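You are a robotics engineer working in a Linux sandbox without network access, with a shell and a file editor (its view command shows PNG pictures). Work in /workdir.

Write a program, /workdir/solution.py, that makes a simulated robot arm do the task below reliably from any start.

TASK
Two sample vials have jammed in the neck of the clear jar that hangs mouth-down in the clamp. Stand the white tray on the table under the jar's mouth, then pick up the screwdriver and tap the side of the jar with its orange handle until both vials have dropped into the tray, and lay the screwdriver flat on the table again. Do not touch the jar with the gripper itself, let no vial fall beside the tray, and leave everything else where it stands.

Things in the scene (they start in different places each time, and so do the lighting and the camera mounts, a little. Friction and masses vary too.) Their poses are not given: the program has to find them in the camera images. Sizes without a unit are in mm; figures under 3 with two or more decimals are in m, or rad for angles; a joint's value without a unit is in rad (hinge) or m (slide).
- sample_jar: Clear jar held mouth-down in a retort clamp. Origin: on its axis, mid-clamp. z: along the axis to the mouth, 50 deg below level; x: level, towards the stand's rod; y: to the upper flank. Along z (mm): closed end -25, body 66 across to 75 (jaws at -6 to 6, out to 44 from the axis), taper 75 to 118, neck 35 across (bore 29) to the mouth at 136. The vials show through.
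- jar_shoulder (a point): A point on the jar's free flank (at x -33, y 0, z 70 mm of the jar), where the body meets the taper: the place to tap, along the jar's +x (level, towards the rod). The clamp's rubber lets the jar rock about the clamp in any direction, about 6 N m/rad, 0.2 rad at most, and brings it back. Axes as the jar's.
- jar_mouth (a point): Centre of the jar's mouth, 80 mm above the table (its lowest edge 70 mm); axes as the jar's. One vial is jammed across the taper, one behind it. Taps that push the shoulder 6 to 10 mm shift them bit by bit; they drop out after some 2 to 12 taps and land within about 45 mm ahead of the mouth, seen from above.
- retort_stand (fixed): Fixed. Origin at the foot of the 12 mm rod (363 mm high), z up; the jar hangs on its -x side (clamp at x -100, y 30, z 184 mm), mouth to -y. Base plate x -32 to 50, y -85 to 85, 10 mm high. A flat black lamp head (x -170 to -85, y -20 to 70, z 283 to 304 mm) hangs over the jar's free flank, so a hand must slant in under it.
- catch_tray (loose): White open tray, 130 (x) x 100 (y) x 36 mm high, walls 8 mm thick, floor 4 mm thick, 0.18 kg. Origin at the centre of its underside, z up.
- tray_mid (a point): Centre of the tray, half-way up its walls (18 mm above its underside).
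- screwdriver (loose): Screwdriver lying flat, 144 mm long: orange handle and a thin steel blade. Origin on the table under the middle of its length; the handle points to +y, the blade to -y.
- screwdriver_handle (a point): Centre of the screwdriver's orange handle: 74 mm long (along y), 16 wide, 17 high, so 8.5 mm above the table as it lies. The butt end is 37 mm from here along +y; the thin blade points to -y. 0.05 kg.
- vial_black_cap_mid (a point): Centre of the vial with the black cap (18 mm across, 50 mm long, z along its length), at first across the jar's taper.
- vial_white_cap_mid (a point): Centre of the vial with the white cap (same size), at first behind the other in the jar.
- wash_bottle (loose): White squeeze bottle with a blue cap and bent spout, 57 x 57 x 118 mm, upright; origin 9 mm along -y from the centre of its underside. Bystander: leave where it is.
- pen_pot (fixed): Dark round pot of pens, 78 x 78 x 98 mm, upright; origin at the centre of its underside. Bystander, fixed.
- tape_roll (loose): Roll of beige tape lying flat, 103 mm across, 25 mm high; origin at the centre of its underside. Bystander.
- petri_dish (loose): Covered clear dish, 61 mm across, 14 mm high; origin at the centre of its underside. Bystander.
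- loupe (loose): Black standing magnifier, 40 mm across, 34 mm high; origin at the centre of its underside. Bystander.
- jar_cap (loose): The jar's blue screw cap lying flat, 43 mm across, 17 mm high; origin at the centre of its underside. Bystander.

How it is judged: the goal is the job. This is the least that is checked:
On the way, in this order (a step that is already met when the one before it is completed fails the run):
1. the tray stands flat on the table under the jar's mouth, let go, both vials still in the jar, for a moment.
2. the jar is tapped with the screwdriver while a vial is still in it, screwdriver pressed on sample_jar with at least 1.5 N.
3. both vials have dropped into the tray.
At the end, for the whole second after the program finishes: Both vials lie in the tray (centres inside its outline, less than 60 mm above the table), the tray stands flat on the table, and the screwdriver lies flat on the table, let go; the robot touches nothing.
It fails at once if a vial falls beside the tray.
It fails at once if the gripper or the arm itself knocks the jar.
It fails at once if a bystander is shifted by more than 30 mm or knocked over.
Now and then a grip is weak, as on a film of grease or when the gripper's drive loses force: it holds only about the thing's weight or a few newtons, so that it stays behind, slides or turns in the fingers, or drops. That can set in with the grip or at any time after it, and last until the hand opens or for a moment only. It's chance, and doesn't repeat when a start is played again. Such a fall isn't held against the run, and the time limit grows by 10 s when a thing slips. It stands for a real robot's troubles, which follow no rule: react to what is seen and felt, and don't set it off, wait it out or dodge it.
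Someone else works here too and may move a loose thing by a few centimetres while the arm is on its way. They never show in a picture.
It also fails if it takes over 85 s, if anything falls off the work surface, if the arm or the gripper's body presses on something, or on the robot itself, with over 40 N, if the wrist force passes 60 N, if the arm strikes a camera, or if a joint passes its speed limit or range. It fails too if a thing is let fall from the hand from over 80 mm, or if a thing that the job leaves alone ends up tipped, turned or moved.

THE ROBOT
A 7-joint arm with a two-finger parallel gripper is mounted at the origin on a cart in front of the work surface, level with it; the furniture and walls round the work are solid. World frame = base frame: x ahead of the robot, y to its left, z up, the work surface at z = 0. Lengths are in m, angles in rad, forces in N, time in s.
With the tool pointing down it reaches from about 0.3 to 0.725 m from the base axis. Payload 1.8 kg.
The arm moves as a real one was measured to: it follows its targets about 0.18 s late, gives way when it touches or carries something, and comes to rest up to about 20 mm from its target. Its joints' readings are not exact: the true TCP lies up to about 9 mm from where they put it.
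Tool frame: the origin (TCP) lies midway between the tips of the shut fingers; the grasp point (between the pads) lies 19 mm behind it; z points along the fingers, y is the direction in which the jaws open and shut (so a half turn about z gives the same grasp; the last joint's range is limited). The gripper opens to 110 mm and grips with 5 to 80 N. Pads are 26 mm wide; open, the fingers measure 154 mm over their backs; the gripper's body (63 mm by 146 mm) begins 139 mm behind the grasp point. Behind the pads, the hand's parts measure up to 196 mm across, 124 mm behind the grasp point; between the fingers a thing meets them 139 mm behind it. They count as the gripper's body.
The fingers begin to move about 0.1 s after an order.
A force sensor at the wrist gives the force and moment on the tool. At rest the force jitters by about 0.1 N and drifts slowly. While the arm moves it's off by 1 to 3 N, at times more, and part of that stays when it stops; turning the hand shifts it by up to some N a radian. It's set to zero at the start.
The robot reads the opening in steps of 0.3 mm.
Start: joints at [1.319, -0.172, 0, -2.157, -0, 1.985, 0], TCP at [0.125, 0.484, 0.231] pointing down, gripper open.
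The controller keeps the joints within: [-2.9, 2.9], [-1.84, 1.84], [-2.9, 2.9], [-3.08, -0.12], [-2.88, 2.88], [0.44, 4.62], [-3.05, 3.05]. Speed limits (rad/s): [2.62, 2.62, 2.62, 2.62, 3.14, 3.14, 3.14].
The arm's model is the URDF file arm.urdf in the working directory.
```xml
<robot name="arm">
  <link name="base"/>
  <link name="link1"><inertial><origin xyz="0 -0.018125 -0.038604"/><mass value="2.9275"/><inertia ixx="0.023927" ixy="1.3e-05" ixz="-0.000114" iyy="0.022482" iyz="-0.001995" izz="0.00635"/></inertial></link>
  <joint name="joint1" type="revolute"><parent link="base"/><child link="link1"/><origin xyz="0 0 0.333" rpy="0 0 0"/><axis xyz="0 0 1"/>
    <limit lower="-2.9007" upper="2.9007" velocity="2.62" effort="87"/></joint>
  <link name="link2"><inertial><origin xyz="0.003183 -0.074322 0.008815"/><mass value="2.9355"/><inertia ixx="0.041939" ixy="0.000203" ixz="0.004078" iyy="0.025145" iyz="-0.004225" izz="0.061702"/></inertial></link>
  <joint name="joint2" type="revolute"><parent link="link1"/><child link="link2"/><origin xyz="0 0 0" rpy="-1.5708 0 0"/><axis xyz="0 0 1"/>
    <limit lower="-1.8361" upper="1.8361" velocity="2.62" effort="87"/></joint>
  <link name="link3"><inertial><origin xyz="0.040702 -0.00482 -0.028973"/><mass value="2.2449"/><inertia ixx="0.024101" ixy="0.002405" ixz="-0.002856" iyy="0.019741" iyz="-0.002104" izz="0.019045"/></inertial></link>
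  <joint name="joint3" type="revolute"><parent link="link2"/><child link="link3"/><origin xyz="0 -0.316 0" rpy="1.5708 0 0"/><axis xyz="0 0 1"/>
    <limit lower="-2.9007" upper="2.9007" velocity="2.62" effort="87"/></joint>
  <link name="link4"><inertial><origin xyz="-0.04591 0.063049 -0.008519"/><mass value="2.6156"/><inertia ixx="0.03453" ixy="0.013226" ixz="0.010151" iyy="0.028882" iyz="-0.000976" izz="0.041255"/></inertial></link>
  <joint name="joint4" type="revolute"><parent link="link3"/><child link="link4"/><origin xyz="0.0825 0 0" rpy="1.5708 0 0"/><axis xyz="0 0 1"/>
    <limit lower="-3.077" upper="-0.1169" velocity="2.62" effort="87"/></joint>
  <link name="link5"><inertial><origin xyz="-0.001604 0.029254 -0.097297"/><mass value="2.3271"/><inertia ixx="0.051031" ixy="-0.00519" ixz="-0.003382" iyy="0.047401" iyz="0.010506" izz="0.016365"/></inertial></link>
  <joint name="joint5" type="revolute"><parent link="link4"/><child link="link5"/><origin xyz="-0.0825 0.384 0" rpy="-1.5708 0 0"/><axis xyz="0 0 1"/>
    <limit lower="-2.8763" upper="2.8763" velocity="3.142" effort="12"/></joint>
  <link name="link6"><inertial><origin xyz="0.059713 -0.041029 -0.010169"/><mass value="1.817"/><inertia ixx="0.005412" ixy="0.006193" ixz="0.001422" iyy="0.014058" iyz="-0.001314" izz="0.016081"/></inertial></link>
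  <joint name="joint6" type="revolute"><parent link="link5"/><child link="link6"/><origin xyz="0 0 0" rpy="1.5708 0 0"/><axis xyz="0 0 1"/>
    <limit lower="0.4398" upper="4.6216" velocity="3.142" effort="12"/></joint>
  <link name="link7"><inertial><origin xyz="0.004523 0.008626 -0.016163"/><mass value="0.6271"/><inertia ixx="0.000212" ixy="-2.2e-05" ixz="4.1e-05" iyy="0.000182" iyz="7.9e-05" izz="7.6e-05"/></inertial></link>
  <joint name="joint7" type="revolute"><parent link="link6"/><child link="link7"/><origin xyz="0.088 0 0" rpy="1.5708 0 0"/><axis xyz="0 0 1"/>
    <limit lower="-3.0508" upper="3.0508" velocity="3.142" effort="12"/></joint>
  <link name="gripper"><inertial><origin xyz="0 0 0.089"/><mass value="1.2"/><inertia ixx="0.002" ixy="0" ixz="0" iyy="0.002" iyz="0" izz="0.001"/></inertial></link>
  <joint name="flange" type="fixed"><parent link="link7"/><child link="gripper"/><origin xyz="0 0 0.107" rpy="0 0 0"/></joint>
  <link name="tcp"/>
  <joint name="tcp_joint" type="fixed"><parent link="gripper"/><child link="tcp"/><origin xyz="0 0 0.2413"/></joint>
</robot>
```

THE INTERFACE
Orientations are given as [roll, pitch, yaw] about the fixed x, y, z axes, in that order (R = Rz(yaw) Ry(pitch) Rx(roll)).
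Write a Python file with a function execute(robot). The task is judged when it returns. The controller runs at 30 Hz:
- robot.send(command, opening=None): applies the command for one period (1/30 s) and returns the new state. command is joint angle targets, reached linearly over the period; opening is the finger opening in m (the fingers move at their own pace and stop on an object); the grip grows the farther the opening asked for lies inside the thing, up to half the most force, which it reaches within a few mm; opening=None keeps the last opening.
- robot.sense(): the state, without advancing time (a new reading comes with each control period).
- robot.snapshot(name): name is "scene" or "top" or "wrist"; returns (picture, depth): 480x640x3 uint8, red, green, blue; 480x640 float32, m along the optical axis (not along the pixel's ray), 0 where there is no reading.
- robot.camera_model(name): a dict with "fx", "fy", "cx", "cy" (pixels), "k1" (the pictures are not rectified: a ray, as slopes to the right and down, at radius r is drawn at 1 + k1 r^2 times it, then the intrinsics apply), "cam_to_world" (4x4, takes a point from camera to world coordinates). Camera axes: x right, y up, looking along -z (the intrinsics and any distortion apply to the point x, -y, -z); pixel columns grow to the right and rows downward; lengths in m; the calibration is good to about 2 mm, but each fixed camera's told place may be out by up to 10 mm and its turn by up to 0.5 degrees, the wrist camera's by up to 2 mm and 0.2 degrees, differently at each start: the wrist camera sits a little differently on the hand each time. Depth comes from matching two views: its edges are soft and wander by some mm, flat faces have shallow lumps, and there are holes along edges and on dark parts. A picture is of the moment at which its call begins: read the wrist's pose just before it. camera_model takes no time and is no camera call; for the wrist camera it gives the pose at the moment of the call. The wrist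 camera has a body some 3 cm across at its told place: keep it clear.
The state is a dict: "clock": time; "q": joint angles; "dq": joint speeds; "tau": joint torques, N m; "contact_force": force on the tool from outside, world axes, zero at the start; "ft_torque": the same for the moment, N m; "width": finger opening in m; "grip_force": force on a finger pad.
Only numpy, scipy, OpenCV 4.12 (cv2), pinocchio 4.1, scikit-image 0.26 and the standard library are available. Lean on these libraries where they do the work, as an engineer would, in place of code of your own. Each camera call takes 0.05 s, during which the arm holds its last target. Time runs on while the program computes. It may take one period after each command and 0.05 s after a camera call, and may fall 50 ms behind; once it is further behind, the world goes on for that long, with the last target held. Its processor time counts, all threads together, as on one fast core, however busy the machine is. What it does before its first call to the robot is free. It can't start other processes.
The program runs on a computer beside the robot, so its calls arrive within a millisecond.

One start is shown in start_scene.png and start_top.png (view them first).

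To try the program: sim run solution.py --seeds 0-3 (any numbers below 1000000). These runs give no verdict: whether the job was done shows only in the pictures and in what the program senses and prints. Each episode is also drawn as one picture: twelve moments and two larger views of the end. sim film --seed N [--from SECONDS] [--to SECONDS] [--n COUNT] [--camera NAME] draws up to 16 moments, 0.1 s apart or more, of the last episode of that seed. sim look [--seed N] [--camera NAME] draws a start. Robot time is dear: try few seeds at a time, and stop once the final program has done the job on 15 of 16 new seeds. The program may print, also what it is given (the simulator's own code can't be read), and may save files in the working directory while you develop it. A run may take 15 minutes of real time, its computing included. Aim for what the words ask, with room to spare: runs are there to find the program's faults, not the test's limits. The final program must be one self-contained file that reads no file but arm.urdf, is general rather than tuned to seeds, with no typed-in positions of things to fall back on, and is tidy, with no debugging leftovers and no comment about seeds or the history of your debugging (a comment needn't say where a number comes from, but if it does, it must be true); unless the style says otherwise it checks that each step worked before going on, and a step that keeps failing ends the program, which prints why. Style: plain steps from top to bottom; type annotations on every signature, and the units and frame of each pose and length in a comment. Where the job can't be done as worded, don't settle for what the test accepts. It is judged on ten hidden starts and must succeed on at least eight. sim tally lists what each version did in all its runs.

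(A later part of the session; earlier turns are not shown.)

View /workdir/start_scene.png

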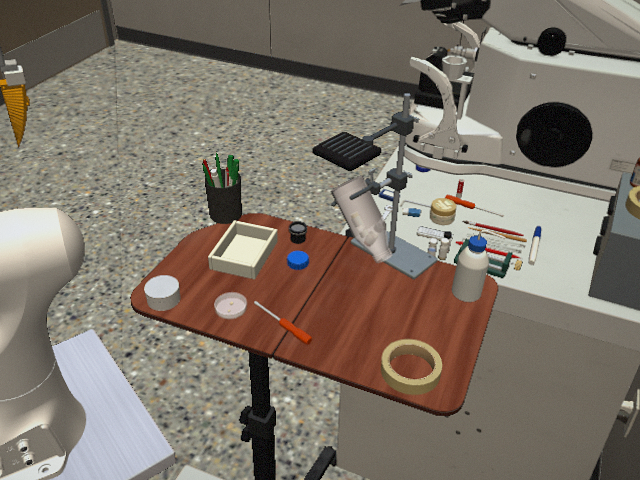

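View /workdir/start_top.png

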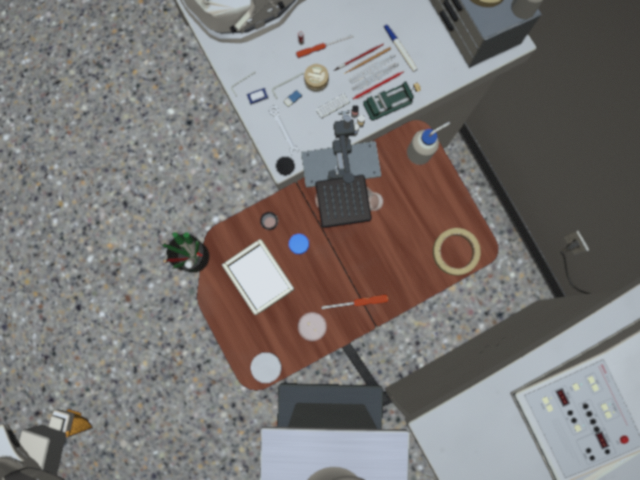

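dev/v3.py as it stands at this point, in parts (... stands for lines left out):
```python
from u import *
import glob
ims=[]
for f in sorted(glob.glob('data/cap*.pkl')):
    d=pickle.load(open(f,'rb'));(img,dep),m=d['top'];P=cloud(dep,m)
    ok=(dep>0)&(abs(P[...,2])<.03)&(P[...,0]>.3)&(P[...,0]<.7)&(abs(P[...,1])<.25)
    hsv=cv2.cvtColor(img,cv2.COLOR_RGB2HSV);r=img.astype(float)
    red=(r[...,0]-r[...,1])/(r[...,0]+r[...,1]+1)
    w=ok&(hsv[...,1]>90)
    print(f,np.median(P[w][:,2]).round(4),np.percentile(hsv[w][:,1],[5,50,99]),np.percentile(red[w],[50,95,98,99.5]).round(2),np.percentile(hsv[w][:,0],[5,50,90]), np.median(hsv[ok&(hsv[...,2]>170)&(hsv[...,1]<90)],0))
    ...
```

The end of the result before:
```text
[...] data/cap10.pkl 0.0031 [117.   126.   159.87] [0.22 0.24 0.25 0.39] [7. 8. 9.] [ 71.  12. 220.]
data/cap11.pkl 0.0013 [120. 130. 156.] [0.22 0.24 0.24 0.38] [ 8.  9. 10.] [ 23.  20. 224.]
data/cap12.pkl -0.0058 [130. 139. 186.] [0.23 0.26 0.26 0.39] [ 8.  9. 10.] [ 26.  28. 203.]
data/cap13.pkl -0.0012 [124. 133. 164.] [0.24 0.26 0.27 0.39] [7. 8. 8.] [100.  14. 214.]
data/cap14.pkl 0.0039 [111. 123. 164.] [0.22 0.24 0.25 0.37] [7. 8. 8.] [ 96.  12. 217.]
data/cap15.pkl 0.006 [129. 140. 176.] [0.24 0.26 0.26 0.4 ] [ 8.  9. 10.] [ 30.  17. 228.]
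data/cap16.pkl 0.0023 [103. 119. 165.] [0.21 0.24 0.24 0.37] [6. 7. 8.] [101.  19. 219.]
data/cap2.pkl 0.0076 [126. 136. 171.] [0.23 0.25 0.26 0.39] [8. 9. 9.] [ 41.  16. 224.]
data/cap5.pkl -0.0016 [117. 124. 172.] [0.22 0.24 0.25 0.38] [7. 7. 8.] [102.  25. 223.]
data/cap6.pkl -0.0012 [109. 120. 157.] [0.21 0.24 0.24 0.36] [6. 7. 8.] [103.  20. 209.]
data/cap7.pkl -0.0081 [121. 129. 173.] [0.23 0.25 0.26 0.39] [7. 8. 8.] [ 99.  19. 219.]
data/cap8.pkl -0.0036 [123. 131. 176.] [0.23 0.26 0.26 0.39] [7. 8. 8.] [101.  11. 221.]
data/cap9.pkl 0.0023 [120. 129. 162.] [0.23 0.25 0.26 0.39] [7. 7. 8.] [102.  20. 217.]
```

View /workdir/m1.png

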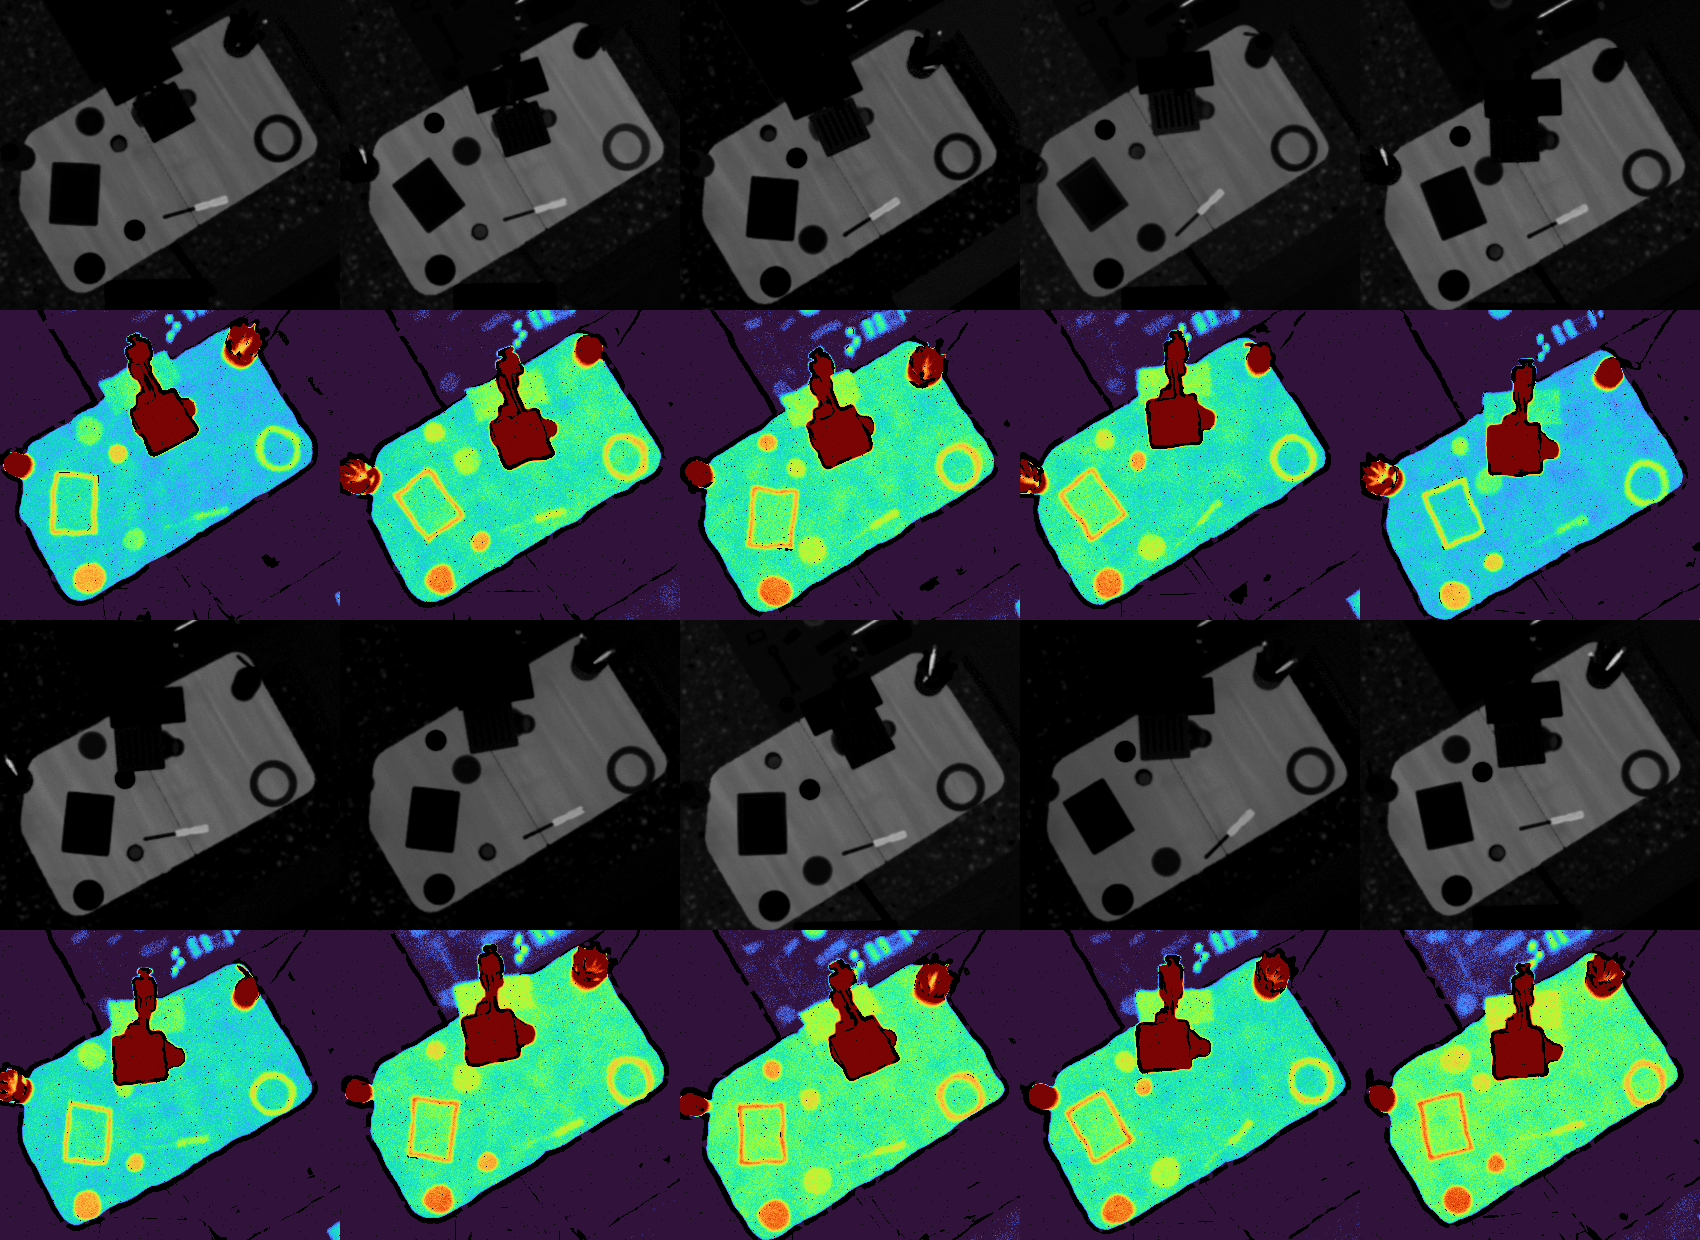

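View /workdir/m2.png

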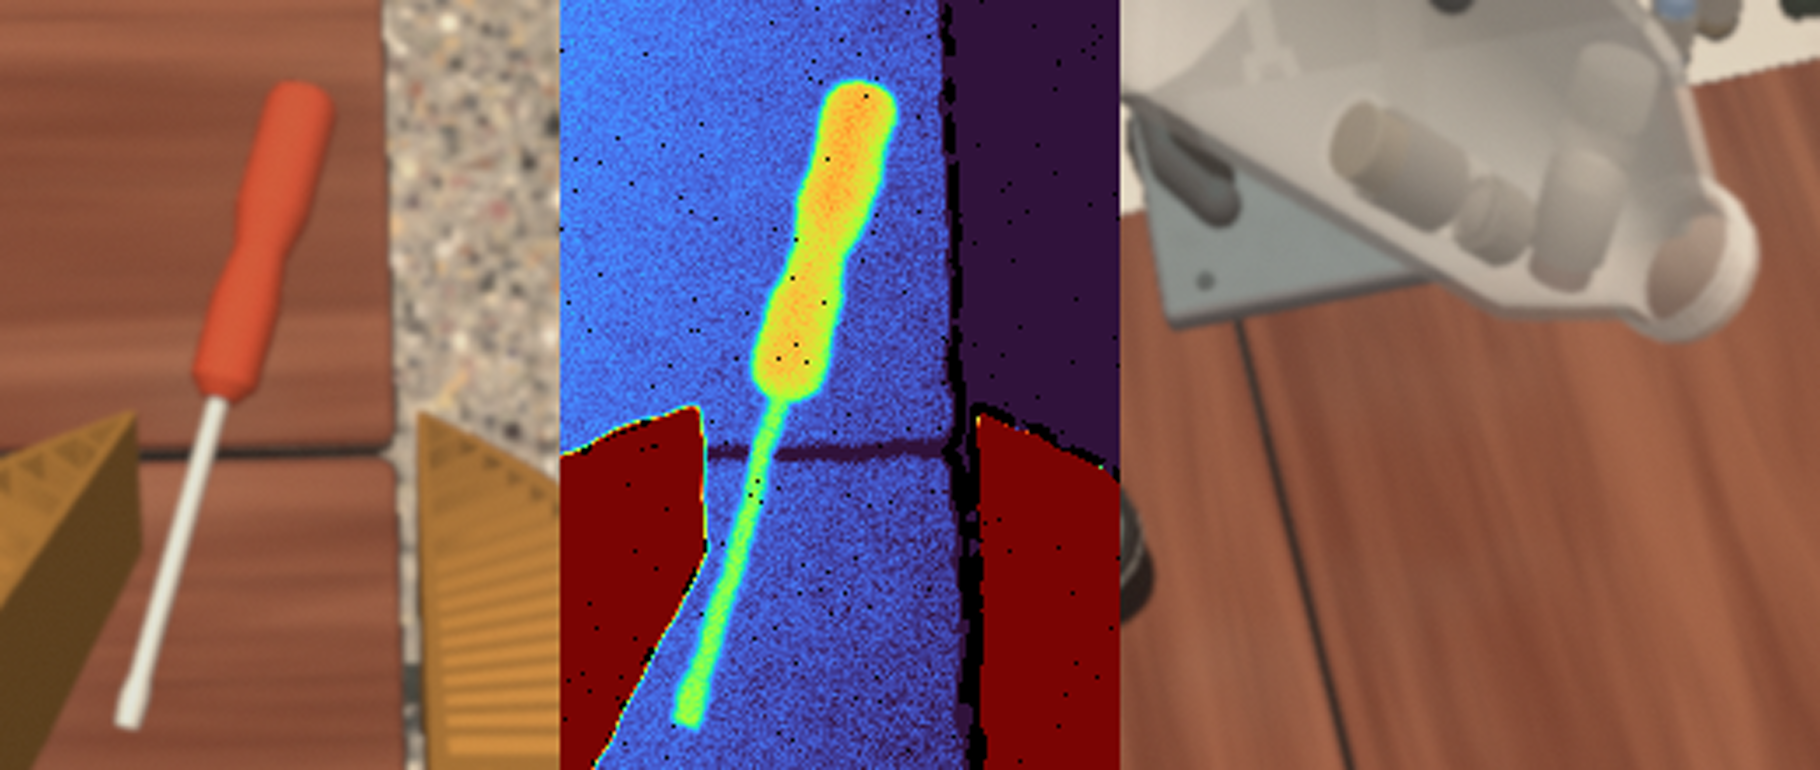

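```bash
cd /workdir; cat > solution.py <<'E'
"""Tap two jammed vials out of a clamped jar into a tray.

Units are m, rad, N and s.  A pose is a 4x4 matrix.  Frames:
  base   the robot's base as the joint readings give it
  table  the base frame, levelled on the table top as the camera last saw it;
         every pose and point is in this frame unless its comment names another
  tool   origin between the finger tips, z along the fingers, x towards the wrist camera
  stand  origin at the foot of the rod, z up, the jar on its -x side with the mouth to -y
  tray   origin at the centre of the underside, z up, x along the long side
  handle origin at the centre of the screwdriver's handle, x towards the butt, z up
"""
from collections import deque
from dataclasses import dataclass
from typing import Any, Callable, Optional

import cv2
import numpy as np
import pinocchio as pin
from scipy.interpolate import CubicSpline
from scipy.optimize import least_squares
from scipy.spatial import cKDTree
from scipy.spatial.transform import Rotation

Array = np.ndarray
cv2.setNumThreads(1)


class Failure(Exception):
    """A step did not work; the message says why."""


# ---------------------------------------------------------------- poses

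def pose(x: float = 0.0, y: float = 0.0, z: float = 0.0,
         roll: float = 0.0, pitch: float = 0.0, yaw: float = 0.0) -> Array:
    """Pose from a position (m) and angles about the fixed axes (rad)."""
    matrix = np.eye(4)
    matrix[:3, :3] = pin.rpy.rpyToMatrix(roll, pitch, yaw)
    matrix[:3, 3] = x, y, z
    return matrix


def hand_pose(x: float, y: float, z: float, slant: float = 0.0, yaw: float = 0.0) -> Array:
    """Tool pose at x, y, z (m), pointing down, its tips slanted forward by slant (rad)."""
    return pose(x, y, z, np.pi, -slant, yaw)


def inverse(matrix: Array) -> Array:
    return np.linalg.inv(matrix)


def apply(matrix: Array, points: Array) -> Array:
    return points @ matrix[:3, :3].T + matrix[:3, 3]


def raised(matrix: Array, height: float) -> Array:
    """The pose moved straight up by height (m)."""
    return pose(z=height) @ matrix


def heading(matrix: Array) -> float:
    """Direction of the pose's x axis seen from above (rad)."""
    return float(np.arctan2(matrix[1, 0], matrix[0, 0]))


def tilt(matrix: Array) -> float:
    """Angle between the pose's z axis and the vertical (rad)."""
    return float(np.arccos(np.clip(matrix[2, 2], -1.0, 1.0)))


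def flattened(matrix: Array, height: float) -> Array:
    """The pose turned level and put at height (m) above the table."""
    return pose(matrix[0, 3], matrix[1, 3], height, yaw=heading(matrix))


def difference(a: Array, b: Array) -> tuple[float, float]:
    """Distance (m) and angle (rad) between two poses."""
    return (float(np.linalg.norm(a[:3, 3] - b[:3, 3])),
            float(np.linalg.norm(pin.log3(a[:3, :3] @ b[:3, :3].T))))


def ease(s: Array) -> Array:
    """Minimum-jerk progress from 0 to 1."""
    return s ** 3 * (10 - 15 * s + 6 * s ** 2)


def lattice(xs: Any, ys: Any, zs: Any) -> Array:
    return np.stack(np.meshgrid(xs, ys, zs), -1).reshape(-1, 3)


# ---------------------------------------------------------------- the things (m, rad)

JAR = pose(-0.100, 0.030, 0.184, roll=np.radians(140))   # stand frame, z towards the mouth
SHOULDER = apply(JAR, np.array([-0.033, 0.0, 0.070]))    # stand frame
MOUTH = apply(JAR, np.array([0.0, 0.0, 0.136]))          # stand frame
SHOULDER_STIFFNESS = 6.0 / 0.070 ** 2                    # N/m, from the clamp's 6 N m/rad
LAMP_CENTRE = np.array([-0.1275, 0.025, 0.2935])         # stand frame
TRAY_HALF = np.array([0.065, 0.050])                     # tray frame, half length and width
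TRAY_HEIGHT, TRAY_WALL, TRAY_FLOOR = 0.036, 0.008, 0.004
HANDLE_HALF_LENGTH, HANDLE_RADIUS = 0.037, 0.0085
VIAL_AREA = 0.018 * 0.050                                # m^2, one vial lying, from above

# The tray's long side follows the vials' flight, its centre in the middle of where they land.
TRAY_GOAL = pose(MOUTH[0] + 0.001, MOUTH[1] - 0.024, 0.0, yaw=np.pi / 2)   # stand frame
TRAY_STAGE = pose(-0.105, -0.010) @ TRAY_GOAL            # stand frame, clear of the jar
TRAY_GRASP = hand_pose(-0.061, 0.0, 0.011, yaw=-np.pi / 2)   # tray frame, on an end wall
LOOKOUT = hand_pose(-0.235, -0.020, 0.165, slant=0.55)   # stand frame, sees jar and tray
TAP_SLANT = 0.44                                         # keeps the hand clear of the lamp
TAP_DEPTH = 0.008                                        # how far a tap pushes the shoulder
TAP_GAP = 0.010                                          # butt to shoulder between taps
TRAY_OPENING, HANDLE_OPENING = 0.040, 0.050
ATTEMPTS = 4
MAX_TAPS = 30

# Points on the hand's outline, tool frame: fingers, body, wrist and camera.
HAND = np.vstack([lattice([-0.013, 0.013], [-0.03, 0.0, 0.03], [-0.01, -0.05]),
                  lattice([-0.02, 0.02], [-0.06, 0.0, 0.06], [-0.09, -0.13]),
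                  lattice([-0.032, 0.032], np.linspace(-0.075, 0.075, 5), [-0.158, -0.2, -0.24]),
                  lattice([-0.05, 0.05], [-0.05, 0.0, 0.05], [-0.28, -0.32]),
                  lattice([0.06, 0.095], [-0.035, 0.0, 0.04], [-0.205, -0.24])])
TRAY_OUTLINE = lattice(np.linspace(-0.065, 0.065, 6), np.linspace(-0.05, 0.05, 5), [TRAY_HEIGHT])
SCREWDRIVER_OUTLINE = lattice(np.linspace(-0.107, 0.037, 13), [0.0], [0.0])   # handle frame


def box_distance(points: Array, low: Any, high: Any) -> Array:
    """Signed distance (m) from points to an axis-aligned box."""
    beyond = np.maximum(np.subtract(low, points), points - np.asarray(high))
    return np.linalg.norm(np.maximum(beyond, 0), axis=1) + np.minimum(beyond.max(axis=1), 0)


def stand_distance(points: Array) -> Array:
    """Signed distance (m) from points in the stand frame to the stand, its lamp and the jar."""
    x, y, z = apply(inverse(JAR), points).T
    flank = np.hypot(x, y) - np.interp(z, [0.075, 0.118], [0.033, 0.0175])
    jar = np.maximum(flank, np.maximum(-0.025 - z, z - 0.136))
    rod = np.maximum(np.hypot(points[:, 0], points[:, 1]) - 0.006, points[:, 2] - 0.363)
    plate = box_distance(points, (-0.032, -0.085, -0.010), (0.050, 0.085, 0.010))
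    lamp = box_distance(points, (-0.170, -0.020, 0.283), (-0.085, 0.070, 0.304))
    return np.minimum.reduce([jar, rod, plate, lamp])


def tray_distance(points: Array) -> Array:
    """Signed distance (m) from points in the tray frame to the tray."""
    inner = TRAY_HALF - TRAY_WALL
    solid = box_distance(points, (*-TRAY_HALF, -0.010), (*TRAY_HALF, TRAY_HEIGHT))
    hollow = box_distance(points, (*-inner, TRAY_FLOOR), (*inner, 1.0))
    return np.maximum(solid, -hollow)


# ---------------------------------------------------------------- seeing

@dataclass
class View:
    """One picture as a point cloud."""
    points: Array   # m, table frame
    pale: Array     # per point: white or grey
    orange: Array   # per point: the handle's colour
    wood: Array     # per point: bare table top
    level: Array    # base frame to table frame


def read_camera(robot: Any, name: str, pivot: Array) -> View:
    """Take a picture and level it on the table top, turning it about pivot (m, base frame)."""
    model = robot.camera_model(name)
    picture, depth = robot.snapshot(name)
    stride = 2 if name == "wrist" else 1
    rows, cols = np.nonzero(depth[::stride, ::stride] > 0)
    rows, cols = rows * stride, cols * stride
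    right, down = (cols - model["cx"]) / model["fx"], (rows - model["cy"]) / model["fy"]
    drawn, scale = right ** 2 + down ** 2, 1.0
    for _ in range(5):
        scale = 1 / (1 + model["k1"] * drawn * scale ** 2)
    rays = np.column_stack([right * scale, -down * scale, -np.ones(len(rows))])
    points = apply(np.asarray(model["cam_to_world"]), rays * depth[rows, cols, None])
    near = (points[:, 2] > -0.025) & (np.hypot(points[:, 0], points[:, 1]) < 0.9)
    points = points[near]
    red, green, blue = picture[rows[near], cols[near]].T.astype(np.float32) + 1

    redness = (red - green) / (red + green)
    wood = (redness > 0.15) & (points[:, 2] < 0.025)
    if wood.sum() < 500:
        raise Failure(f"the {name} camera does not see the table")
    top = points[wood][::wood.sum() // 2000 + 1]
    for _ in range(5):
        terms = np.column_stack([top[:, :2] - pivot[:2], np.ones(len(top))])
        plane = np.linalg.lstsq(terms, top[:, 2], rcond=None)[0]
        misfit = top[:, 2] - terms @ plane
        top = top[np.abs(misfit) <= 2 * misfit.std()]
    level = (pose(*pivot) @ pose(z=-plane[2], roll=-plane[1], pitch=plane[0])
             @ pose(*-pivot))
    points = apply(level, points)

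    brightest = np.maximum(np.maximum(red, green), blue)
    darkest = np.minimum(np.minimum(red, green), blue)
    orange = redness > np.median(redness[wood]) + 0.09
    return View(points, (darkest > 0.64 * brightest) & (brightest > 50), orange,
                wood & ~orange & (np.abs(points[:, 2]) < 0.008), level)


def from_above(points: Array, cell: float, margin: float = 0.0) -> tuple[Array, Array, Array]:
    """Bin points into square cells (m): occupancy image, each point's cell, first cell's x, y."""
    corner = points[:, :2].min(axis=0) - margin
    cells = np.round((points[:, :2] - corner) / cell).astype(int)
    image = np.zeros(cells.max(axis=0) + 1 + int(margin / cell), np.uint8)
    image[cells[:, 0], cells[:, 1]] = 1
    return image, cells, corner


def clusters(points: Array, cell: float) -> list[Array]:
    """Groups of points that hang together seen from above, largest first."""
    if len(points) == 0:
        return []
    image, cells, _ = from_above(points, cell)
    count, labels = cv2.connectedComponents(image)
    label = labels[cells[:, 0], cells[:, 1]]
    return sorted((points[label == i] for i in range(1, count)), key=len, reverse=True)


def fit(points: Array, distance: Callable[[Array], Array], guess: Array,
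        may_tilt: bool) -> tuple[Array, int]:
    """Pose that lays a shape's surface on the points, and how many points then lie on it."""
    found = guess
    for reach in (0.025, 0.008):
        local = apply(inverse(found), points)
        local = local[np.abs(distance(local)) < reach]
        if len(local) < 50:
            return found, 0
        local = local[::len(local) // 700 + 1]

        def nudge(p: Array) -> Array:
            return pose(p[0], p[1], p[2], *(p[4:] if may_tilt else (0.0, 0.0)), p[3])

        result = least_squares(lambda p: distance(apply(inverse(nudge(p)), local)),
                               np.zeros(6 if may_tilt else 4), loss="cauchy", f_scale=reach / 5,
                               x_scale="jac", max_nfev=15, ftol=1e-4)
        found = found @ nudge(result.x)
    return found, int((np.abs(distance(apply(inverse(found), points))) < 0.003).sum())


def find_stand(view: View) -> Array:
    """Rough pose of the stand in a view from above, by its lamp head and the top of its rod."""
    z = view.points[:, 2]
    high = view.points[(z > 0.32) & (z < 0.38)]
    for lamp in clusters(view.points[np.abs(z - 0.300) < 0.012], 0.005):
        centre = np.median(lamp, axis=0)
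        span = np.linalg.norm(high[:, :2] - centre[:2], axis=1)
        rod = high[np.abs(span - np.hypot(*LAMP_CENTRE[:2])) < 0.03]
        if len(lamp) < 400 or len(rod) < 10 or np.ptp(lamp[:, :2], axis=0).max() > 0.2:
            continue
        dx, dy = np.median(rod, axis=0)[:2] - centre[:2]
        yaw = np.arctan2(dy, dx) - np.arctan2(-LAMP_CENTRE[1], -LAMP_CENTRE[0])
        guess = pose(centre[0], centre[1], yaw=yaw) @ pose(*-LAMP_CENTRE[:2])
        return refine_stand(view, guess)
    raise Failure("the retort stand is not to be seen")


def refine_stand(view: View, guess: Array) -> Array:
    """Pose of the stand, fitted to the jar, the base plate and whatever else of it is in view."""
    points = view.points[(view.points[:, 2] > 0.006) & ~view.orange & ~view.wood]
    stand, support = fit(points, stand_distance, guess, may_tilt=False)
    if support < 400:
        raise Failure("the jar and its stand do not match what the camera sees")
    return stand


def find_tray(view: View) -> Optional[Array]:
    """Pose of the tray (either way round), by a search for its rim."""
    cell = 0.004
    points = view.points[view.pale & (view.points[:, 2] > 0.001) & (view.points[:, 2] < 0.075)]
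    if len(points) < 300:
        return None
    image, cells, corner = from_above(points, cell, margin=0.05)
    height = np.zeros(image.shape, np.float32)
    np.maximum.at(height, (cells[:, 0], cells[:, 1]), np.minimum(points[:, 2], TRAY_HEIGHT))
    patch = lattice(np.arange(-25, 26) * cell, np.arange(-25, 26) * cell, [0.0])
    best, guess = -np.inf, np.eye(4)
    for yaw in np.arange(0, np.pi, np.pi / 30):
        outside = (np.abs(apply(pose(yaw=-yaw), patch)[:, :2]) - TRAY_HALF).max(axis=1)
        rim = (outside > -TRAY_WALL) & (outside < 0)
        beside = (outside < -0.014) | ((outside > 0.006) & (outside < 0.014))
        kernel = (rim / rim.sum() - 0.5 * beside / beside.sum()).reshape(51, 51).T
        score = cv2.filter2D(height, -1, kernel.astype(np.float32), borderType=cv2.BORDER_CONSTANT)
        if score.max() > best:
            best = score.max()
            x, y = corner + cell * np.array(np.unravel_index(score.argmax(), score.shape))
            guess = pose(x, y, yaw=yaw)
    return refine_tray(view, guess) if best > 0.25 * TRAY_HEIGHT else None


def refine_tray(view: View, guess: Array) -> Optional[Array]:
    """Pose of the tray near guess, or None if it is not there."""
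    points = view.points[view.pale & (view.points[:, 2] > 0.001)]
    points = points[np.linalg.norm(points - guess[:3, 3], axis=1) < 0.12]
    tray, support = fit(points, tray_distance, guess, may_tilt=True)
    within = box_distance(apply(inverse(tray), points), (*-TRAY_HALF, 0), (*TRAY_HALF, 0.04)) < 0
    return tray if support > max(300, 0.5 * within.sum()) else None


def long_axis(points: Array) -> Array:
    return np.linalg.eigh(np.cov(points.T))[1][:, -1]


def handle_pose(centre: Array, axis: Array) -> Array:
    return pose(*centre, pitch=-np.arcsin(axis[2]), yaw=np.arctan2(axis[1], axis[0]))


def find_screwdriver(view: View) -> Optional[Array]:
    """Pose of the handle of a screwdriver that lies on the table or on something low."""
    low = (view.points[:, 2] > -0.003) & (view.points[:, 2] < 0.07)
    for handle in clusters(view.points[view.orange & low], 0.005):
        if len(handle) < 60:
            break
        axis, centre = long_axis(handle), handle.mean(axis=0)
        first, last = np.percentile((handle - centre) @ axis, [1, 99])
        if not 0.058 < last - first < 0.085:
            continue
        centre += axis * (first + last) / 2
        centre[2] = max(centre[2] - 0.7 * HANDLE_RADIUS, HANDLE_RADIUS)
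        # The blade is a thin grey line with nothing grey beside it.
        x, y, z = apply(inverse(handle_pose(centre, axis)), view.points[view.pale]).T
        weight = np.select([np.abs(y) < 0.008, np.abs(y) < 0.016], [1, -1]) * (np.abs(z) < 0.015)
        ahead, behind = (weight[np.abs(x - side * 0.072) < 0.03].sum() for side in (1, -1))
        if max(ahead, behind) >= 8:
            return handle_pose(centre, axis if behind > ahead else -axis)
    return None


def find_held_handle(view: View, hand: Array) -> Optional[Array]:
    """Pose (tool frame) of the handle between the fingers, from its free end."""
    local = apply(inverse(hand), view.points[view.orange])
    local = local[(np.abs(local[:, 1]) < 0.02) & (np.linalg.norm(local, axis=1) < 0.085)
                  & (local[:, 0] > 0.016)]
    if len(local) < 40:
        return None
    local = local[np.linalg.norm(local - np.median(local, axis=0), axis=1) < 0.035]
    along = np.polyfit(local[:, 0], local[:, 1:], 1)[0]
    axis = np.array([1.0, 0.0, along[1]]) / np.hypot(1.0, along[1])
    centre = local.mean(axis=0)
    butt = centre + axis * np.percentile((local - centre) @ axis, 99)
    frame = handle_pose(butt, axis) @ pose(roll=np.pi)
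    return frame @ pose(-HANDLE_HALF_LENGTH, 0.0, -0.75 * HANDLE_RADIUS)


def vials_in_tray(view: View, tray: Array) -> float:
    """How many vials' worth of raised area lies on the tray's floor."""
    local = apply(inverse(tray), view.points)
    inside = (np.abs(local[:, :2]) < TRAY_HALF - TRAY_WALL - 0.003).all(axis=1)
    local = local[inside & (local[:, 2] > TRAY_FLOOR + 0.008) & (local[:, 2] < 0.056)]
    if len(local) == 0:
        return 0.0
    cell = 0.003
    return float(from_above(local, cell)[0].sum() * cell ** 2 / VIAL_AREA)


# ---------------------------------------------------------------- moving

MODEL = pin.buildModelFromUrdf("arm.urdf")
DATA = MODEL.createData()
TCP, FLANGE = MODEL.getFrameId("tcp"), MODEL.getFrameId("gripper")
RATE = 30.0   # Hz
JOINT_LOW, JOINT_HIGH = MODEL.lowerPositionLimit + 0.05, MODEL.upperPositionLimit - 0.05

# The arm's own controller, fitted to logged motion: springs and dampers on the joints
# (N m/rad, N m s/rad) and on the flange (N/m, N s/m; N m/rad, N m s/rad), and friction (N m).
JOINT_SPRING = np.diag([40.0, 30.0, 50.0, 25.0, 35.0, 25.0, 10.0])
JOINT_DAMPER = np.diag([4.0, 6.0, 5.0, 5.0, 3.0, 2.0, 1.0])
FLANGE_SPRING = np.diag([400.0] * 3 + [15.0] * 3)
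FLANGE_DAMPER = np.diag([37.0] * 3 + [2.0] * 3)
FRICTION = np.array([0.72, 0.8, 0.55, 0.85, 0.65, 0.75, 0.42])


def forward(q: Array) -> Array:
    """Tool pose (base frame) at joint angles q."""
    pin.framesForwardKinematics(MODEL, DATA, q)
    return DATA.oMf[TCP].homogeneous.copy()


def jacobian(q: Array, frame: int) -> Array:
    return pin.computeFrameJacobian(MODEL, DATA, q, frame, pin.LOCAL_WORLD_ALIGNED).copy()


def solve_joints(goal: Array, q: Array, relax: float) -> Array:
    """Joint angles near q for a tool pose (base frame).

    The elbow moves by the share relax towards upright and away from the joint limits.
    """
    crowding = np.maximum(JOINT_LOW + 0.2 - q, 0) - np.maximum(q - JOINT_HIGH + 0.2, 0)
    wish = relax * (15 * crowding - q * (np.arange(7) == 2))
    for _ in range(12):
        now = forward(q)
        error = np.r_[goal[:3, 3] - now[:3, 3], pin.log3(goal[:3, :3] @ now[:3, :3].T)]
        if np.linalg.norm(error) < 1e-5 and not wish.any():
            break
        jac = jacobian(q, TCP)
        q = q + wish + jac.T @ np.linalg.solve(jac @ jac.T + 1e-5 * np.eye(6), error - jac @ wish)
        wish = np.zeros(7)
    if np.linalg.norm(error) > 1e-3 or (q < JOINT_LOW).any() or (q > JOINT_HIGH).any():
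        raise Failure("a pose is out of the arm's reach")
    return q


class Arm:
    """The robot, with a servo loop that takes out most of its lag, friction and sag."""

    def __init__(self, robot: Any) -> None:
        self.robot = robot
        self.state = robot.sense()
        self.planned = deque([np.array(self.state["q"])] * 4, maxlen=4)   # rad, newest last
        self.bias = np.zeros(7)   # N m, learnt steady load
        self.level = np.eye(4)    # base frame to table frame
        self.opening = self.state["width"]

    @property
    def hand(self) -> Array:
        """Measured tool pose."""
        return self.level @ forward(self.state["q"])

    @property
    def aim(self) -> Array:
        """Tool pose last asked for."""
        return self.level @ forward(self.planned[-1])

    @property
    def force(self) -> Array:
        return np.array(self.state["contact_force"])

    def look(self) -> View:
        """Wrist picture; also levels the table frame anew."""
        self.state = self.robot.sense()
        view = read_camera(self.robot, "wrist", forward(self.state["q"])[:3, 3])
        self.level = view.level
        return view

    def step(self, target: Array, push: Optional[Array] = None, learn: bool = True) -> None:
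        """One control period towards joint angles target, pressing with the force push (N)."""
        q = self.state["q"]
        speed = (target - self.planned[-1]) * RATE
        change = (speed - (self.planned[-1] - self.planned[-2]) * RATE) * RATE
        error = (self.planned[0] + self.planned[1]) / 2 - q
        self.planned.append(target)
        jac = jacobian(q, FLANGE)
        spring = JOINT_SPRING + jac.T @ FLANGE_SPRING @ jac
        damper = JOINT_DAMPER + jac.T @ FLANGE_DAMPER @ jac
        if learn:
            self.bias = np.clip(self.bias + 1.5 / RATE * spring @ np.clip(error, -0.01, 0.01), -4, 4)
        torque = (damper @ speed + pin.crba(MODEL, DATA, q) @ np.clip(change, -6, 6) + self.bias
                  + 0.85 * FRICTION * np.tanh((speed + 5 * error) / 0.015))
        if push is not None:
            torque += jacobian(q, TCP)[:3].T @ push
        command = target + 0.5 * error + np.linalg.solve(spring, torque)
        self.state = self.robot.send(np.clip(command, JOINT_LOW - 0.04, JOINT_HIGH + 0.04),
                                     self.opening)

    def wait(self, seconds: float) -> None:
        for _ in range(round(seconds * RATE)):
            self.step(self.planned[-1])

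    def settle(self, tolerance: float = 0.003) -> None:
        """Wait, for a second at most, until the hand rests within tolerance (m) of its aim."""
        self.wait(0.13)
        for _ in range(round(0.9 * RATE)):
            still = np.linalg.norm(jacobian(self.state["q"], TCP)[:3] @ self.state["dq"]) < 0.012
            if still and difference(self.hand, self.aim)[0] < tolerance:
                return
            self.step(self.planned[-1])

    def set_fingers(self, opening: float) -> float:
        """Order an opening (m), wait until the fingers stop, and return where they stopped (m)."""
        self.opening = opening
        self.wait(0.25)
        for _ in range(20):
            before = self.state["width"]
            self.wait(0.1)
            if abs(self.state["width"] - before) < 0.0005:
                break
        return self.state["width"]

    def plan(self, path: list[Array]) -> Array:
        """Joint angles along tool poses that begin at the present aim."""
        joints = [self.planned[-1]]
        for before, goal in zip(path, path[1:]):
            distance, angle = difference(before, goal)
            relax = min(8 * distance + angle, 0.2)
            joints.append(solve_joints(inverse(self.level) @ goal, joints[-1], relax))
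        return np.array(joints)

    def follow(self, path: list[Array], speed: float,
               stop: Optional[Callable[[], bool]] = None) -> bool:
        """Run along a path at a mean speed (m/s); False if stop() cut the move short."""
        joints = self.plan(path)
        length = sum(difference(a, b)[0] for a, b in zip(path, path[1:]))
        steepest = np.abs(np.diff(joints, axis=0)).max(axis=0) * (len(joints) - 1)
        duration = max(length / speed, (2.9 * steepest / MODEL.velocityLimit).max(),
                       1.2 * np.sqrt(steepest[:6].max()), 0.3)
        spline = CubicSpline(np.linspace(0, 1, len(joints)), joints)
        for target in spline(ease(np.linspace(0, 1, int(duration * RATE) + 2)[1:])):
            self.step(target)
            if stop is not None and stop():
                self.brake()
                return False
        return True

    def brake(self) -> None:
        stride = self.planned[-1] - self.planned[-2]
        steps = int(np.abs(stride).max() * RATE / 0.15)
        for share in np.linspace(1, 0, steps + 2)[1:]:
            self.step(self.planned[-1] + share * stride)

    def move(self, goal: Array, speed: float = 0.15,
             stop: Optional[Callable[[], bool]] = None) -> bool:
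        """Move the tool in a straight line; False if stop() cut the move short."""
        return self.follow(line(self.aim, goal), speed, stop)

    def lower(self, goal: Array, speed: float = 0.06) -> bool:
        """Move down to goal; False, and no longer pressing, if something was in the way."""
        before = self.force[2]

        def blocked() -> bool:
            return self.force[2] - before > 7.0

        if self.move(goal, speed, blocked):
            self.settle(0.002)
            if not blocked():
                return True
        self.move(raised(self.hand, 0.002))
        return False


def line(start: Array, goal: Array, count: int = 25) -> list[Array]:
    """Poses along a straight line, turning evenly."""
    turn = pin.log3(goal[:3, :3] @ start[:3, :3].T)
    path = []
    for share in np.linspace(0, 1, count):
        between = (1 - share) * start + share * goal
        between[:3, :3] = pin.exp3(share * turn) @ start[:3, :3]
        path.append(between)
    return path


@dataclass
class Scene:
    """What is known of the things that stay where they are."""
    stand: Array     # pose
    tall: cKDTree    # points (m) on bystanders too tall to carry anything over
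    free: Array      # points (m) on bare table

    def clearance(self, points: Array) -> float:
        """Least distance (m) from points to the stand, the jar or a tall bystander."""
        return float(min(stand_distance(apply(inverse(self.stand), points)).min(),
                         self.tall.query(points, distance_upper_bound=0.05)[0].min()))


def travel(arm: Arm, scene: Scene, goal: Array, speed: float = 0.22,
           load: Optional[Array] = None, stop: Optional[Callable[[], bool]] = None) -> bool:
    """Move to goal, swerving from the stand as far as hand and load (points, tool frame) need."""
    outline = HAND if load is None else np.vstack([HAND, load])
    start = arm.aim
    if scene.clearance(apply(goal, outline)) < 0.008:
        raise Failure("there is no room for the hand where it has to go")
    needed = min(0.025, *(0.8 * scene.clearance(apply(end, outline)) for end in (start, goal)))
    straight = line(start, goal)
    for swerve in np.arange(0.0, 0.16, 0.02):
        bow = swerve * np.sin(np.linspace(0, np.pi, len(straight)))
        path = [pose(*-side * scene.stand[:3, 0]) @ p for side, p in zip(bow, straight)]
        if scene.clearance(np.vstack([apply(p, outline) for p in path])) >= needed:
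            return arm.follow(path, speed, stop)
    raise Failure("there is no free path past the stand")


# ---------------------------------------------------------------- steps

def survey(arm: Arm) -> tuple[Scene, Array, Array]:
    """Find everything from above; returns the scene and the tray's and the handle's poses."""
    view = read_camera(arm.robot, "top", np.array([0.5, 0.0, 0.0]))
    stand, tray, handle = find_stand(view), find_tray(view), find_screwdriver(view)
    if tray is None or handle is None:
        raise Failure("the tray or the screwdriver is not to be seen")
    local = apply(inverse(stand), view.points)
    tall = ((view.points[:, 2] > 0.06) & (np.hypot(local[:, 0] + 0.07, local[:, 1]) > 0.15)
            & (np.linalg.norm(view.points[:, :2] - arm.hand[:2, 3], axis=1) > 0.2)
            & (view.points[:, 0] > 0.3))
    return Scene(stand, cKDTree(view.points[tall]), view.points[view.wood]), tray, handle


def look_at_jar(arm: Arm, scene: Scene) -> View:
    """Take the empty hand to the lookout and measure the stand from there."""
    travel(arm, scene, scene.stand @ LOOKOUT, speed=0.3)
    arm.settle(0.01)
    view = arm.look()
    scene.stand = refine_stand(view, scene.stand)
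    return view


def search(arm: Arm, scene: Scene, find: Callable[[View], Optional[Array]], name: str) -> Array:
    """Look for a lost thing from where the hand is, then from higher up, then with all cameras."""
    found = find(arm.look())
    for x, y in ((-0.30, -0.04), (-0.28, 0.12)):   # m, stand frame
        if found is None:
            travel(arm, scene, scene.stand @ hand_pose(x, y, 0.22, slant=0.2))
            arm.settle(0.01)
            found = find(arm.look())
        for camera in ("scene", "top"):
            if found is None:
                found = find(read_camera(arm.robot, camera, scene.stand[:3, 3]))
    if found is None:
        raise Failure(f"the {name} is lost")
    return found


def reach_for(arm: Arm, scene: Scene, thing: Array, find: Callable[[View], Optional[Array]],
              grasp_of: Callable[[Array], Array], name: str) -> Optional[Array]:
    """Hover over a thing until it is seen lying still there, then put the fingers round it.

    Returns the thing's pose, or None if the fingers met something on the way down.
    """
    for _ in range(ATTEMPTS):
        hover = raised(grasp_of(thing), 0.065)
        travel(arm, scene, hover)
        arm.settle(0.006)
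        thing = search(arm, scene, find, name)
        grasp = grasp_of(thing)
        distance, angle = difference(raised(grasp, 0.065), arm.aim)
        if distance < 0.012 and angle < 0.15:
            return thing if arm.lower(grasp, 0.07) else None
    raise Failure(f"the {name} does not lie still")


def tray_is_placed(tray: Array, stand: Array) -> bool:
    """Does the tray stand flat, with the vials' whole landing place well inside it?"""
    landing = MOUTH + lattice([-0.02, 0.02], [-0.06, 0.01], [0.0])   # stand frame
    local = apply(inverse(flattened(tray, 0.0)) @ stand, landing)
    inside = (np.abs(local[:, :2]) < TRAY_HALF - TRAY_WALL - 0.008).all()
    return bool(inside and tilt(tray) < 0.05 and abs(tray[2, 3]) < 0.005)


def carry_tray(arm: Arm, scene: Scene, tray: Array) -> Array:
    """One try at carrying the tray under the jar's mouth; returns where it probably is now."""
    def facing(seen: Array) -> Array:
        turned = np.cos(heading(seen) - heading(scene.stand) - 0.6) < 0
        return seen @ pose(yaw=np.pi * turned)

    arm.opening = TRAY_OPENING
    seen = reach_for(arm, scene, tray, find_tray, lambda t: facing(t) @ TRAY_GRASP, "tray")
    if seen is None or abs(arm.set_fingers(0.0) - TRAY_WALL) > 0.004:
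        print("missed the tray's wall")
        let_go(arm, TRAY_OPENING)
        return tray
    width = arm.state["width"]

    def slipping() -> bool:
        return abs(arm.state["width"] - width) > 0.0025

    def in_hand(expected: Array) -> Optional[Array]:
        """Pose (tool frame) of the tray, if it is still held about as expected."""
        arm.settle(0.006)
        held = refine_tray(arm.look(), arm.hand @ expected)
        if held is None or slipping() or difference(held, arm.hand @ expected)[1] > 0.15:
            return None
        return inverse(arm.hand) @ held

    def hand_for(tray_pose: Array) -> Array:
        return tray_pose @ inverse(held)

    held = inverse(TRAY_GRASP)
    carrying = arm.move(hand_for(flattened(arm.aim @ held, max(seen[2, 3], 0) + 0.052)), 0.08, slipping)
    if carrying and (held := in_hand(held)) is not None:
        carrying = travel(arm, scene, hand_for(flattened(scene.stand @ TRAY_STAGE, 0.052)), 0.15,
                          apply(held, TRAY_OUTLINE), slipping)
        carrying = carrying and arm.move(hand_for(flattened(scene.stand @ TRAY_STAGE, 0.022)),
                                         stop=slipping)
    if carrying and held is not None and (held := in_hand(held)) is not None:
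        goal = scene.stand @ TRAY_GOAL
        carrying = arm.move(hand_for(flattened(goal, 0.012)), 0.1, slipping)
        if carrying:
            arm.settle()
            arm.lower(hand_for(flattened(goal, -0.001)), 0.025)
    if not carrying or held is None:
        print("the tray slipped")
        if arm.state["width"] > TRAY_WALL / 2:
            arm.lower(raised(arm.aim, TRAY_GRASP[2, 3] + 0.004 - arm.aim[2, 3]), 0.04)
    tray = flattened(arm.hand @ inverse(TRAY_GRASP), 0.0)
    let_go(arm, TRAY_OPENING)
    return tray


def let_go(arm: Arm, opening: float) -> None:
    """Open the fingers to opening (m) and lift them clear of the low things on the table."""
    arm.set_fingers(opening)
    arm.move(raised(arm.aim, max(0.075 - arm.aim[2, 3], 0.01)))


def place_tray(arm: Arm, scene: Scene, tray: Array) -> Array:
    """Stand the tray under the jar's mouth; returns its pose there."""
    for _ in range(ATTEMPTS):
        tray = carry_tray(arm, scene, tray)
        if difference(tray, scene.stand @ TRAY_GOAL)[0] < 0.03:
            look_at_jar(arm, scene)
        tray = search(arm, scene, find_tray, "tray")
        if tray_is_placed(tray, scene.stand):
            return tray
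    raise Failure("the tray could not be stood under the jar's mouth")


def handle_grasp(arm: Arm, handle: Array) -> Array:
    """Tool pose on the blade end of the handle, slanted towards the butt as far as reach allows."""
    if tilt(handle) < 0.1:
        handle = flattened(handle, max(handle[2, 3] - 0.002, HANDLE_RADIUS))
    for slant in (0.38, 0.28, 0.18):
        # The fingers' lower corner stays 1.5 mm above the handle's underside.
        grasp = handle @ hand_pose(-0.013, 0.0, 0.013 * np.sin(slant) + 0.0015 - HANDLE_RADIUS, slant)
        try:
            arm.plan(line(arm.aim, grasp))
            return grasp
        except Failure:
            continue
    raise Failure("the screwdriver lies out of reach")


def pick_screwdriver(arm: Arm, scene: Scene, handle: Array) -> Array:
    """Pick the screwdriver up; returns the handle's pose in the tool frame."""
    for _ in range(ATTEMPTS):
        arm.opening = HANDLE_OPENING
        seen = reach_for(arm, scene, handle, find_screwdriver, lambda h: handle_grasp(arm, h),
                         "screwdriver")
        if seen is not None and 0.011 < arm.set_fingers(0.0) < 0.021:
            handle = seen
            arm.move(raised(arm.aim, 0.05), 0.08)
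            arm.settle(0.006)
            held = find_held_handle(arm.look(), arm.hand)
            if held is not None and can_tap(arm, held):
                return held
            if arm.state["width"] > 0.002:
                arm.lower(raised(arm.aim, -0.05), 0.04)
        print("the screwdriver did not come up in the fingers")
        let_go(arm, HANDLE_OPENING)
        handle = search(arm, scene, find_screwdriver, "screwdriver")
    raise Failure("the screwdriver could not be picked up")


def can_tap(arm: Arm, held: Array) -> bool:
    """Is the handle (pose, tool frame) gripped with its butt well out ahead of the fingers?"""
    level = hand_pose(0.0, 0.0, 0.0, TAP_SLANT) @ held
    butt = apply(level, np.array([HANDLE_HALF_LENGTH, 0.0, 0.0]))
    return bool(arm.state["width"] > 0.011 and butt[0] > 0.038 and tilt(level) < 0.4)


def tap_pose(scene: Scene, held: Array, gap: float) -> Array:
    """Tool pose that holds the butt gap (m) short of the jar's shoulder."""
    butt = apply(held, np.array([HANDLE_HALF_LENGTH, 0.0, 0.0]))   # tool frame
    return scene.stand @ hand_pose(SHOULDER[0] - gap, *SHOULDER[1:], TAP_SLANT) @ pose(*-butt)


def tap(arm: Arm, direction: Array, depth: float) -> float:
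    """Push the butt depth (m) into the shoulder and come back; returns the peak force (N)."""
    start = arm.aim
    stroke = TAP_GAP + depth
    spline = CubicSpline(np.linspace(0, stroke, 4),
                         arm.plan(line(start, pose(*stroke * direction) @ start, 4)))
    out = stroke * ease(np.linspace(0, 1, 14)[1:])
    before, peak = arm.force, 0.0
    for advance in np.r_[out, [stroke] * 3, stroke - out, [0.0] * 3]:
        push = SHOULDER_STIFFNESS * np.clip(advance - TAP_GAP, 0.0, TAP_DEPTH)
        arm.step(spline(advance), push * direction, learn=False)
        peak = max(peak, (before - arm.force) @ direction)
    return peak


def tap_out_vials(arm: Arm, scene: Scene, held: Array) -> bool:
    """Tap until both vials lie in the tray; False if grip or tray must be put right first."""
    def dropped() -> bool:
        return arm.state["width"] < 0.008

    start = tap_pose(scene, held, 0.035)
    if not (arm.move(raised(arm.aim, 0.02), stop=dropped)
            and travel(arm, scene, start, 0.15, apply(held, SCREWDRIVER_OUTLINE), dropped)):
        return False
    arm.settle(0.005)
    scene.stand = refine_stand(arm.look(), scene.stand)
    tray = scene.stand @ TRAY_GOAL
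    depth = TAP_DEPTH - 0.001
    for _ in range(MAX_TAPS):
        view = arm.look()
        tray = refine_tray(view, tray)
        if tray is None or not tray_is_placed(tray, scene.stand):
            print("the tray is out of place")
            return False
        count = vials_in_tray(view, tray)
        print(f"DBG vials {count:.2f}")
        if count > 1.5:
            return True
        held = find_held_handle(view, arm.hand)
        if held is None or not can_tap(arm, held):
            print("the screwdriver slipped")
            return False
        start = tap_pose(scene, held, TAP_GAP)
        if difference(start, arm.aim)[0] > 0.003:
            arm.move(start, 0.06)
        arm.settle(0.002)
        peak = tap(arm, scene.stand[:3, 0], depth)
        print(f"DBG t={arm.state['clock']:.1f} depth {depth*1e3:.1f} peak {peak:.1f} held {np.round(held[:3,3]*1e3,1)} {np.round(held[:3,0],2)}")
        depth = np.clip(depth + 0.8 * (TAP_DEPTH - peak / SHOULDER_STIFFNESS), 0.003, 0.018)
        arm.settle(0.004)
    raise Failure(f"the vials have not both dropped after {MAX_TAPS} taps")


def resting_place(scene: Scene) -> Array:
    """Level pose for the handle on bare table, as far as can be from edges and other things."""
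    cell = 0.005
    local = apply(inverse(scene.stand), scene.free)
    under_tray = (np.abs(apply(inverse(TRAY_GOAL), local)[:, :2]) < TRAY_HALF).all(axis=1)
    image, _, corner = from_above(local[~under_tray], cell, margin=0.3)
    image = cv2.morphologyEx(image, cv2.MORPH_CLOSE, np.ones((3, 3), np.uint8))
    room = cv2.distanceTransform(image, cv2.DIST_L2, 3)

    def room_at(place: Array) -> float:
        cells = np.round((apply(place, SCREWDRIVER_OUTLINE)[:, :2] - corner) / cell).astype(int)
        return room[cells[:, 0], cells[:, 1]].min()

    places = [pose(x, y, yaw=yaw) for yaw in (-1.3, -0.9, -0.5)   # stand frame, facing the jar
              for x in np.arange(-0.20, -0.29, -0.015) for y in np.arange(-0.14, 0.0, 0.02)]
    return flattened(scene.stand @ max(places, key=room_at), HANDLE_RADIUS)


def lay_screwdriver(arm: Arm, scene: Scene) -> Array:
    """Lay down whatever of the screwdriver is still held; returns the handle's pose."""
    arm.move(pose(*-0.03 * scene.stand[:3, 0]) @ arm.aim)
    arm.settle(0.006)
    held = find_held_handle(arm.look(), arm.hand)
    if arm.state["width"] > 0.002:
        place = resting_place(scene)
        if held is None:
            held = inverse(hand_pose(-0.013, 0.0, 0.0, TAP_SLANT))
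        goal = place @ inverse(held)
        travel(arm, scene, raised(goal, 0.04), 0.15, apply(held, SCREWDRIVER_OUTLINE))
        arm.settle(0.006)
        arm.look()
        arm.lower(goal, 0.04)
    let_go(arm, HANDLE_OPENING)
    arm.settle(0.01)
    return search(arm, scene, find_screwdriver, "screwdriver")


def lies_flat(handle: Array) -> bool:
    return tilt(handle) < 0.12 and handle[2, 3] < HANDLE_RADIUS + 0.004


def do_job(arm: Arm) -> None:
    scene, tray, handle = survey(arm)
    look_at_jar(arm, scene)
    tray = place_tray(arm, scene, tray)

    for _ in range(ATTEMPTS):
        held = pick_screwdriver(arm, scene, handle)
        emptied = tap_out_vials(arm, scene, held)
        handle = lay_screwdriver(arm, scene)
        if emptied:
            break
        look_at_jar(arm, scene)
        tray = search(arm, scene, find_tray, "tray")
        if not tray_is_placed(tray, scene.stand):
            tray = place_tray(arm, scene, tray)
    else:
        raise Failure("the tapping was cut short every time")

    for _ in range(ATTEMPTS):
        if lies_flat(handle):
            return
        pick_screwdriver(arm, scene, handle)
        handle = lay_screwdriver(arm, scene)
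    raise Failure("the screwdriver does not come to lie flat")


def execute(robot: Any) -> None:
    try:
        do_job(Arm(robot))
        print("Done: both vials are in the tray and the screwdriver lies on the table.")
    except Failure as failure:
        print(f"Stopped: {failure}.")
E
cat > dev/t1.py <<'E'
import sys,glob,pickle,time;sys.path.insert(0,'.')
from solution import *
import solution as S
np.set_printoptions(precision=3,suppress=True,linewidth=160)
class R:
    def __init__(s,m,p):s.m=m;s.p=p
    def camera_model(s,n):return s.m
    def snapshot(s,n):return s.p
def pr(T):return None if T is None else np.r_[T[:3,3],heading(T),tilt(T)]
if __name__=='__main__':
  for f in sorted(glob.glob('data/cap*.pkl')):
    d=pickle.load(open(f,'rb'))
    for c in ('top','scene'):
      t=time.process_time();v=read_camera(R(d[c][1],d[c][0]),c,np.array([.5,0,0]));t1=time.process_time()
      print(c,pr(find_stand(v)) if c=='top' else '',pr(find_tray(v)),pr(find_screwdriver(v)),round(t1-t,2),round(time.process_time()-t1,2))
  for f,g in (('e3','cap0'),('e4','cap1')):
    log,shots=pickle.load(open(f'data/{f}.pkl','rb'));st=None
    for c,s,m,p in shots:
        t=time.process_time();v=read_camera(R(m,p),c,forward(s['q'])[:3,3])
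        if st is None:st=find_stand(v)
        try:a=pr(refine_stand(v,st))
        except Failure:a=None
        print(c,a,pr(find_tray(v)),pr(find_screwdriver(v)),v.points[v.wood,2].std().round(4),round(time.process_time()-t,2))
E
OMP_NUM_THREADS=1 python dev/t1.py
```

```text
Traceback (most recent call last):
  File "/workdir/dev/t1.py", line 15, in <module>
    print(c,pr(find_stand(v)) if c=='top' else '',pr(find_tray(v)),pr(find_screwdriver(v)),round(t1-t,2),round(time.process_time()-t1,2))
               ~~~~~~~~~~^^^
  File "/workdir/solution.py", line 254, in find_stand
    raise Failure("the retort stand is not to be seen")
solution.Failure: the retort stand is not to be seen
```

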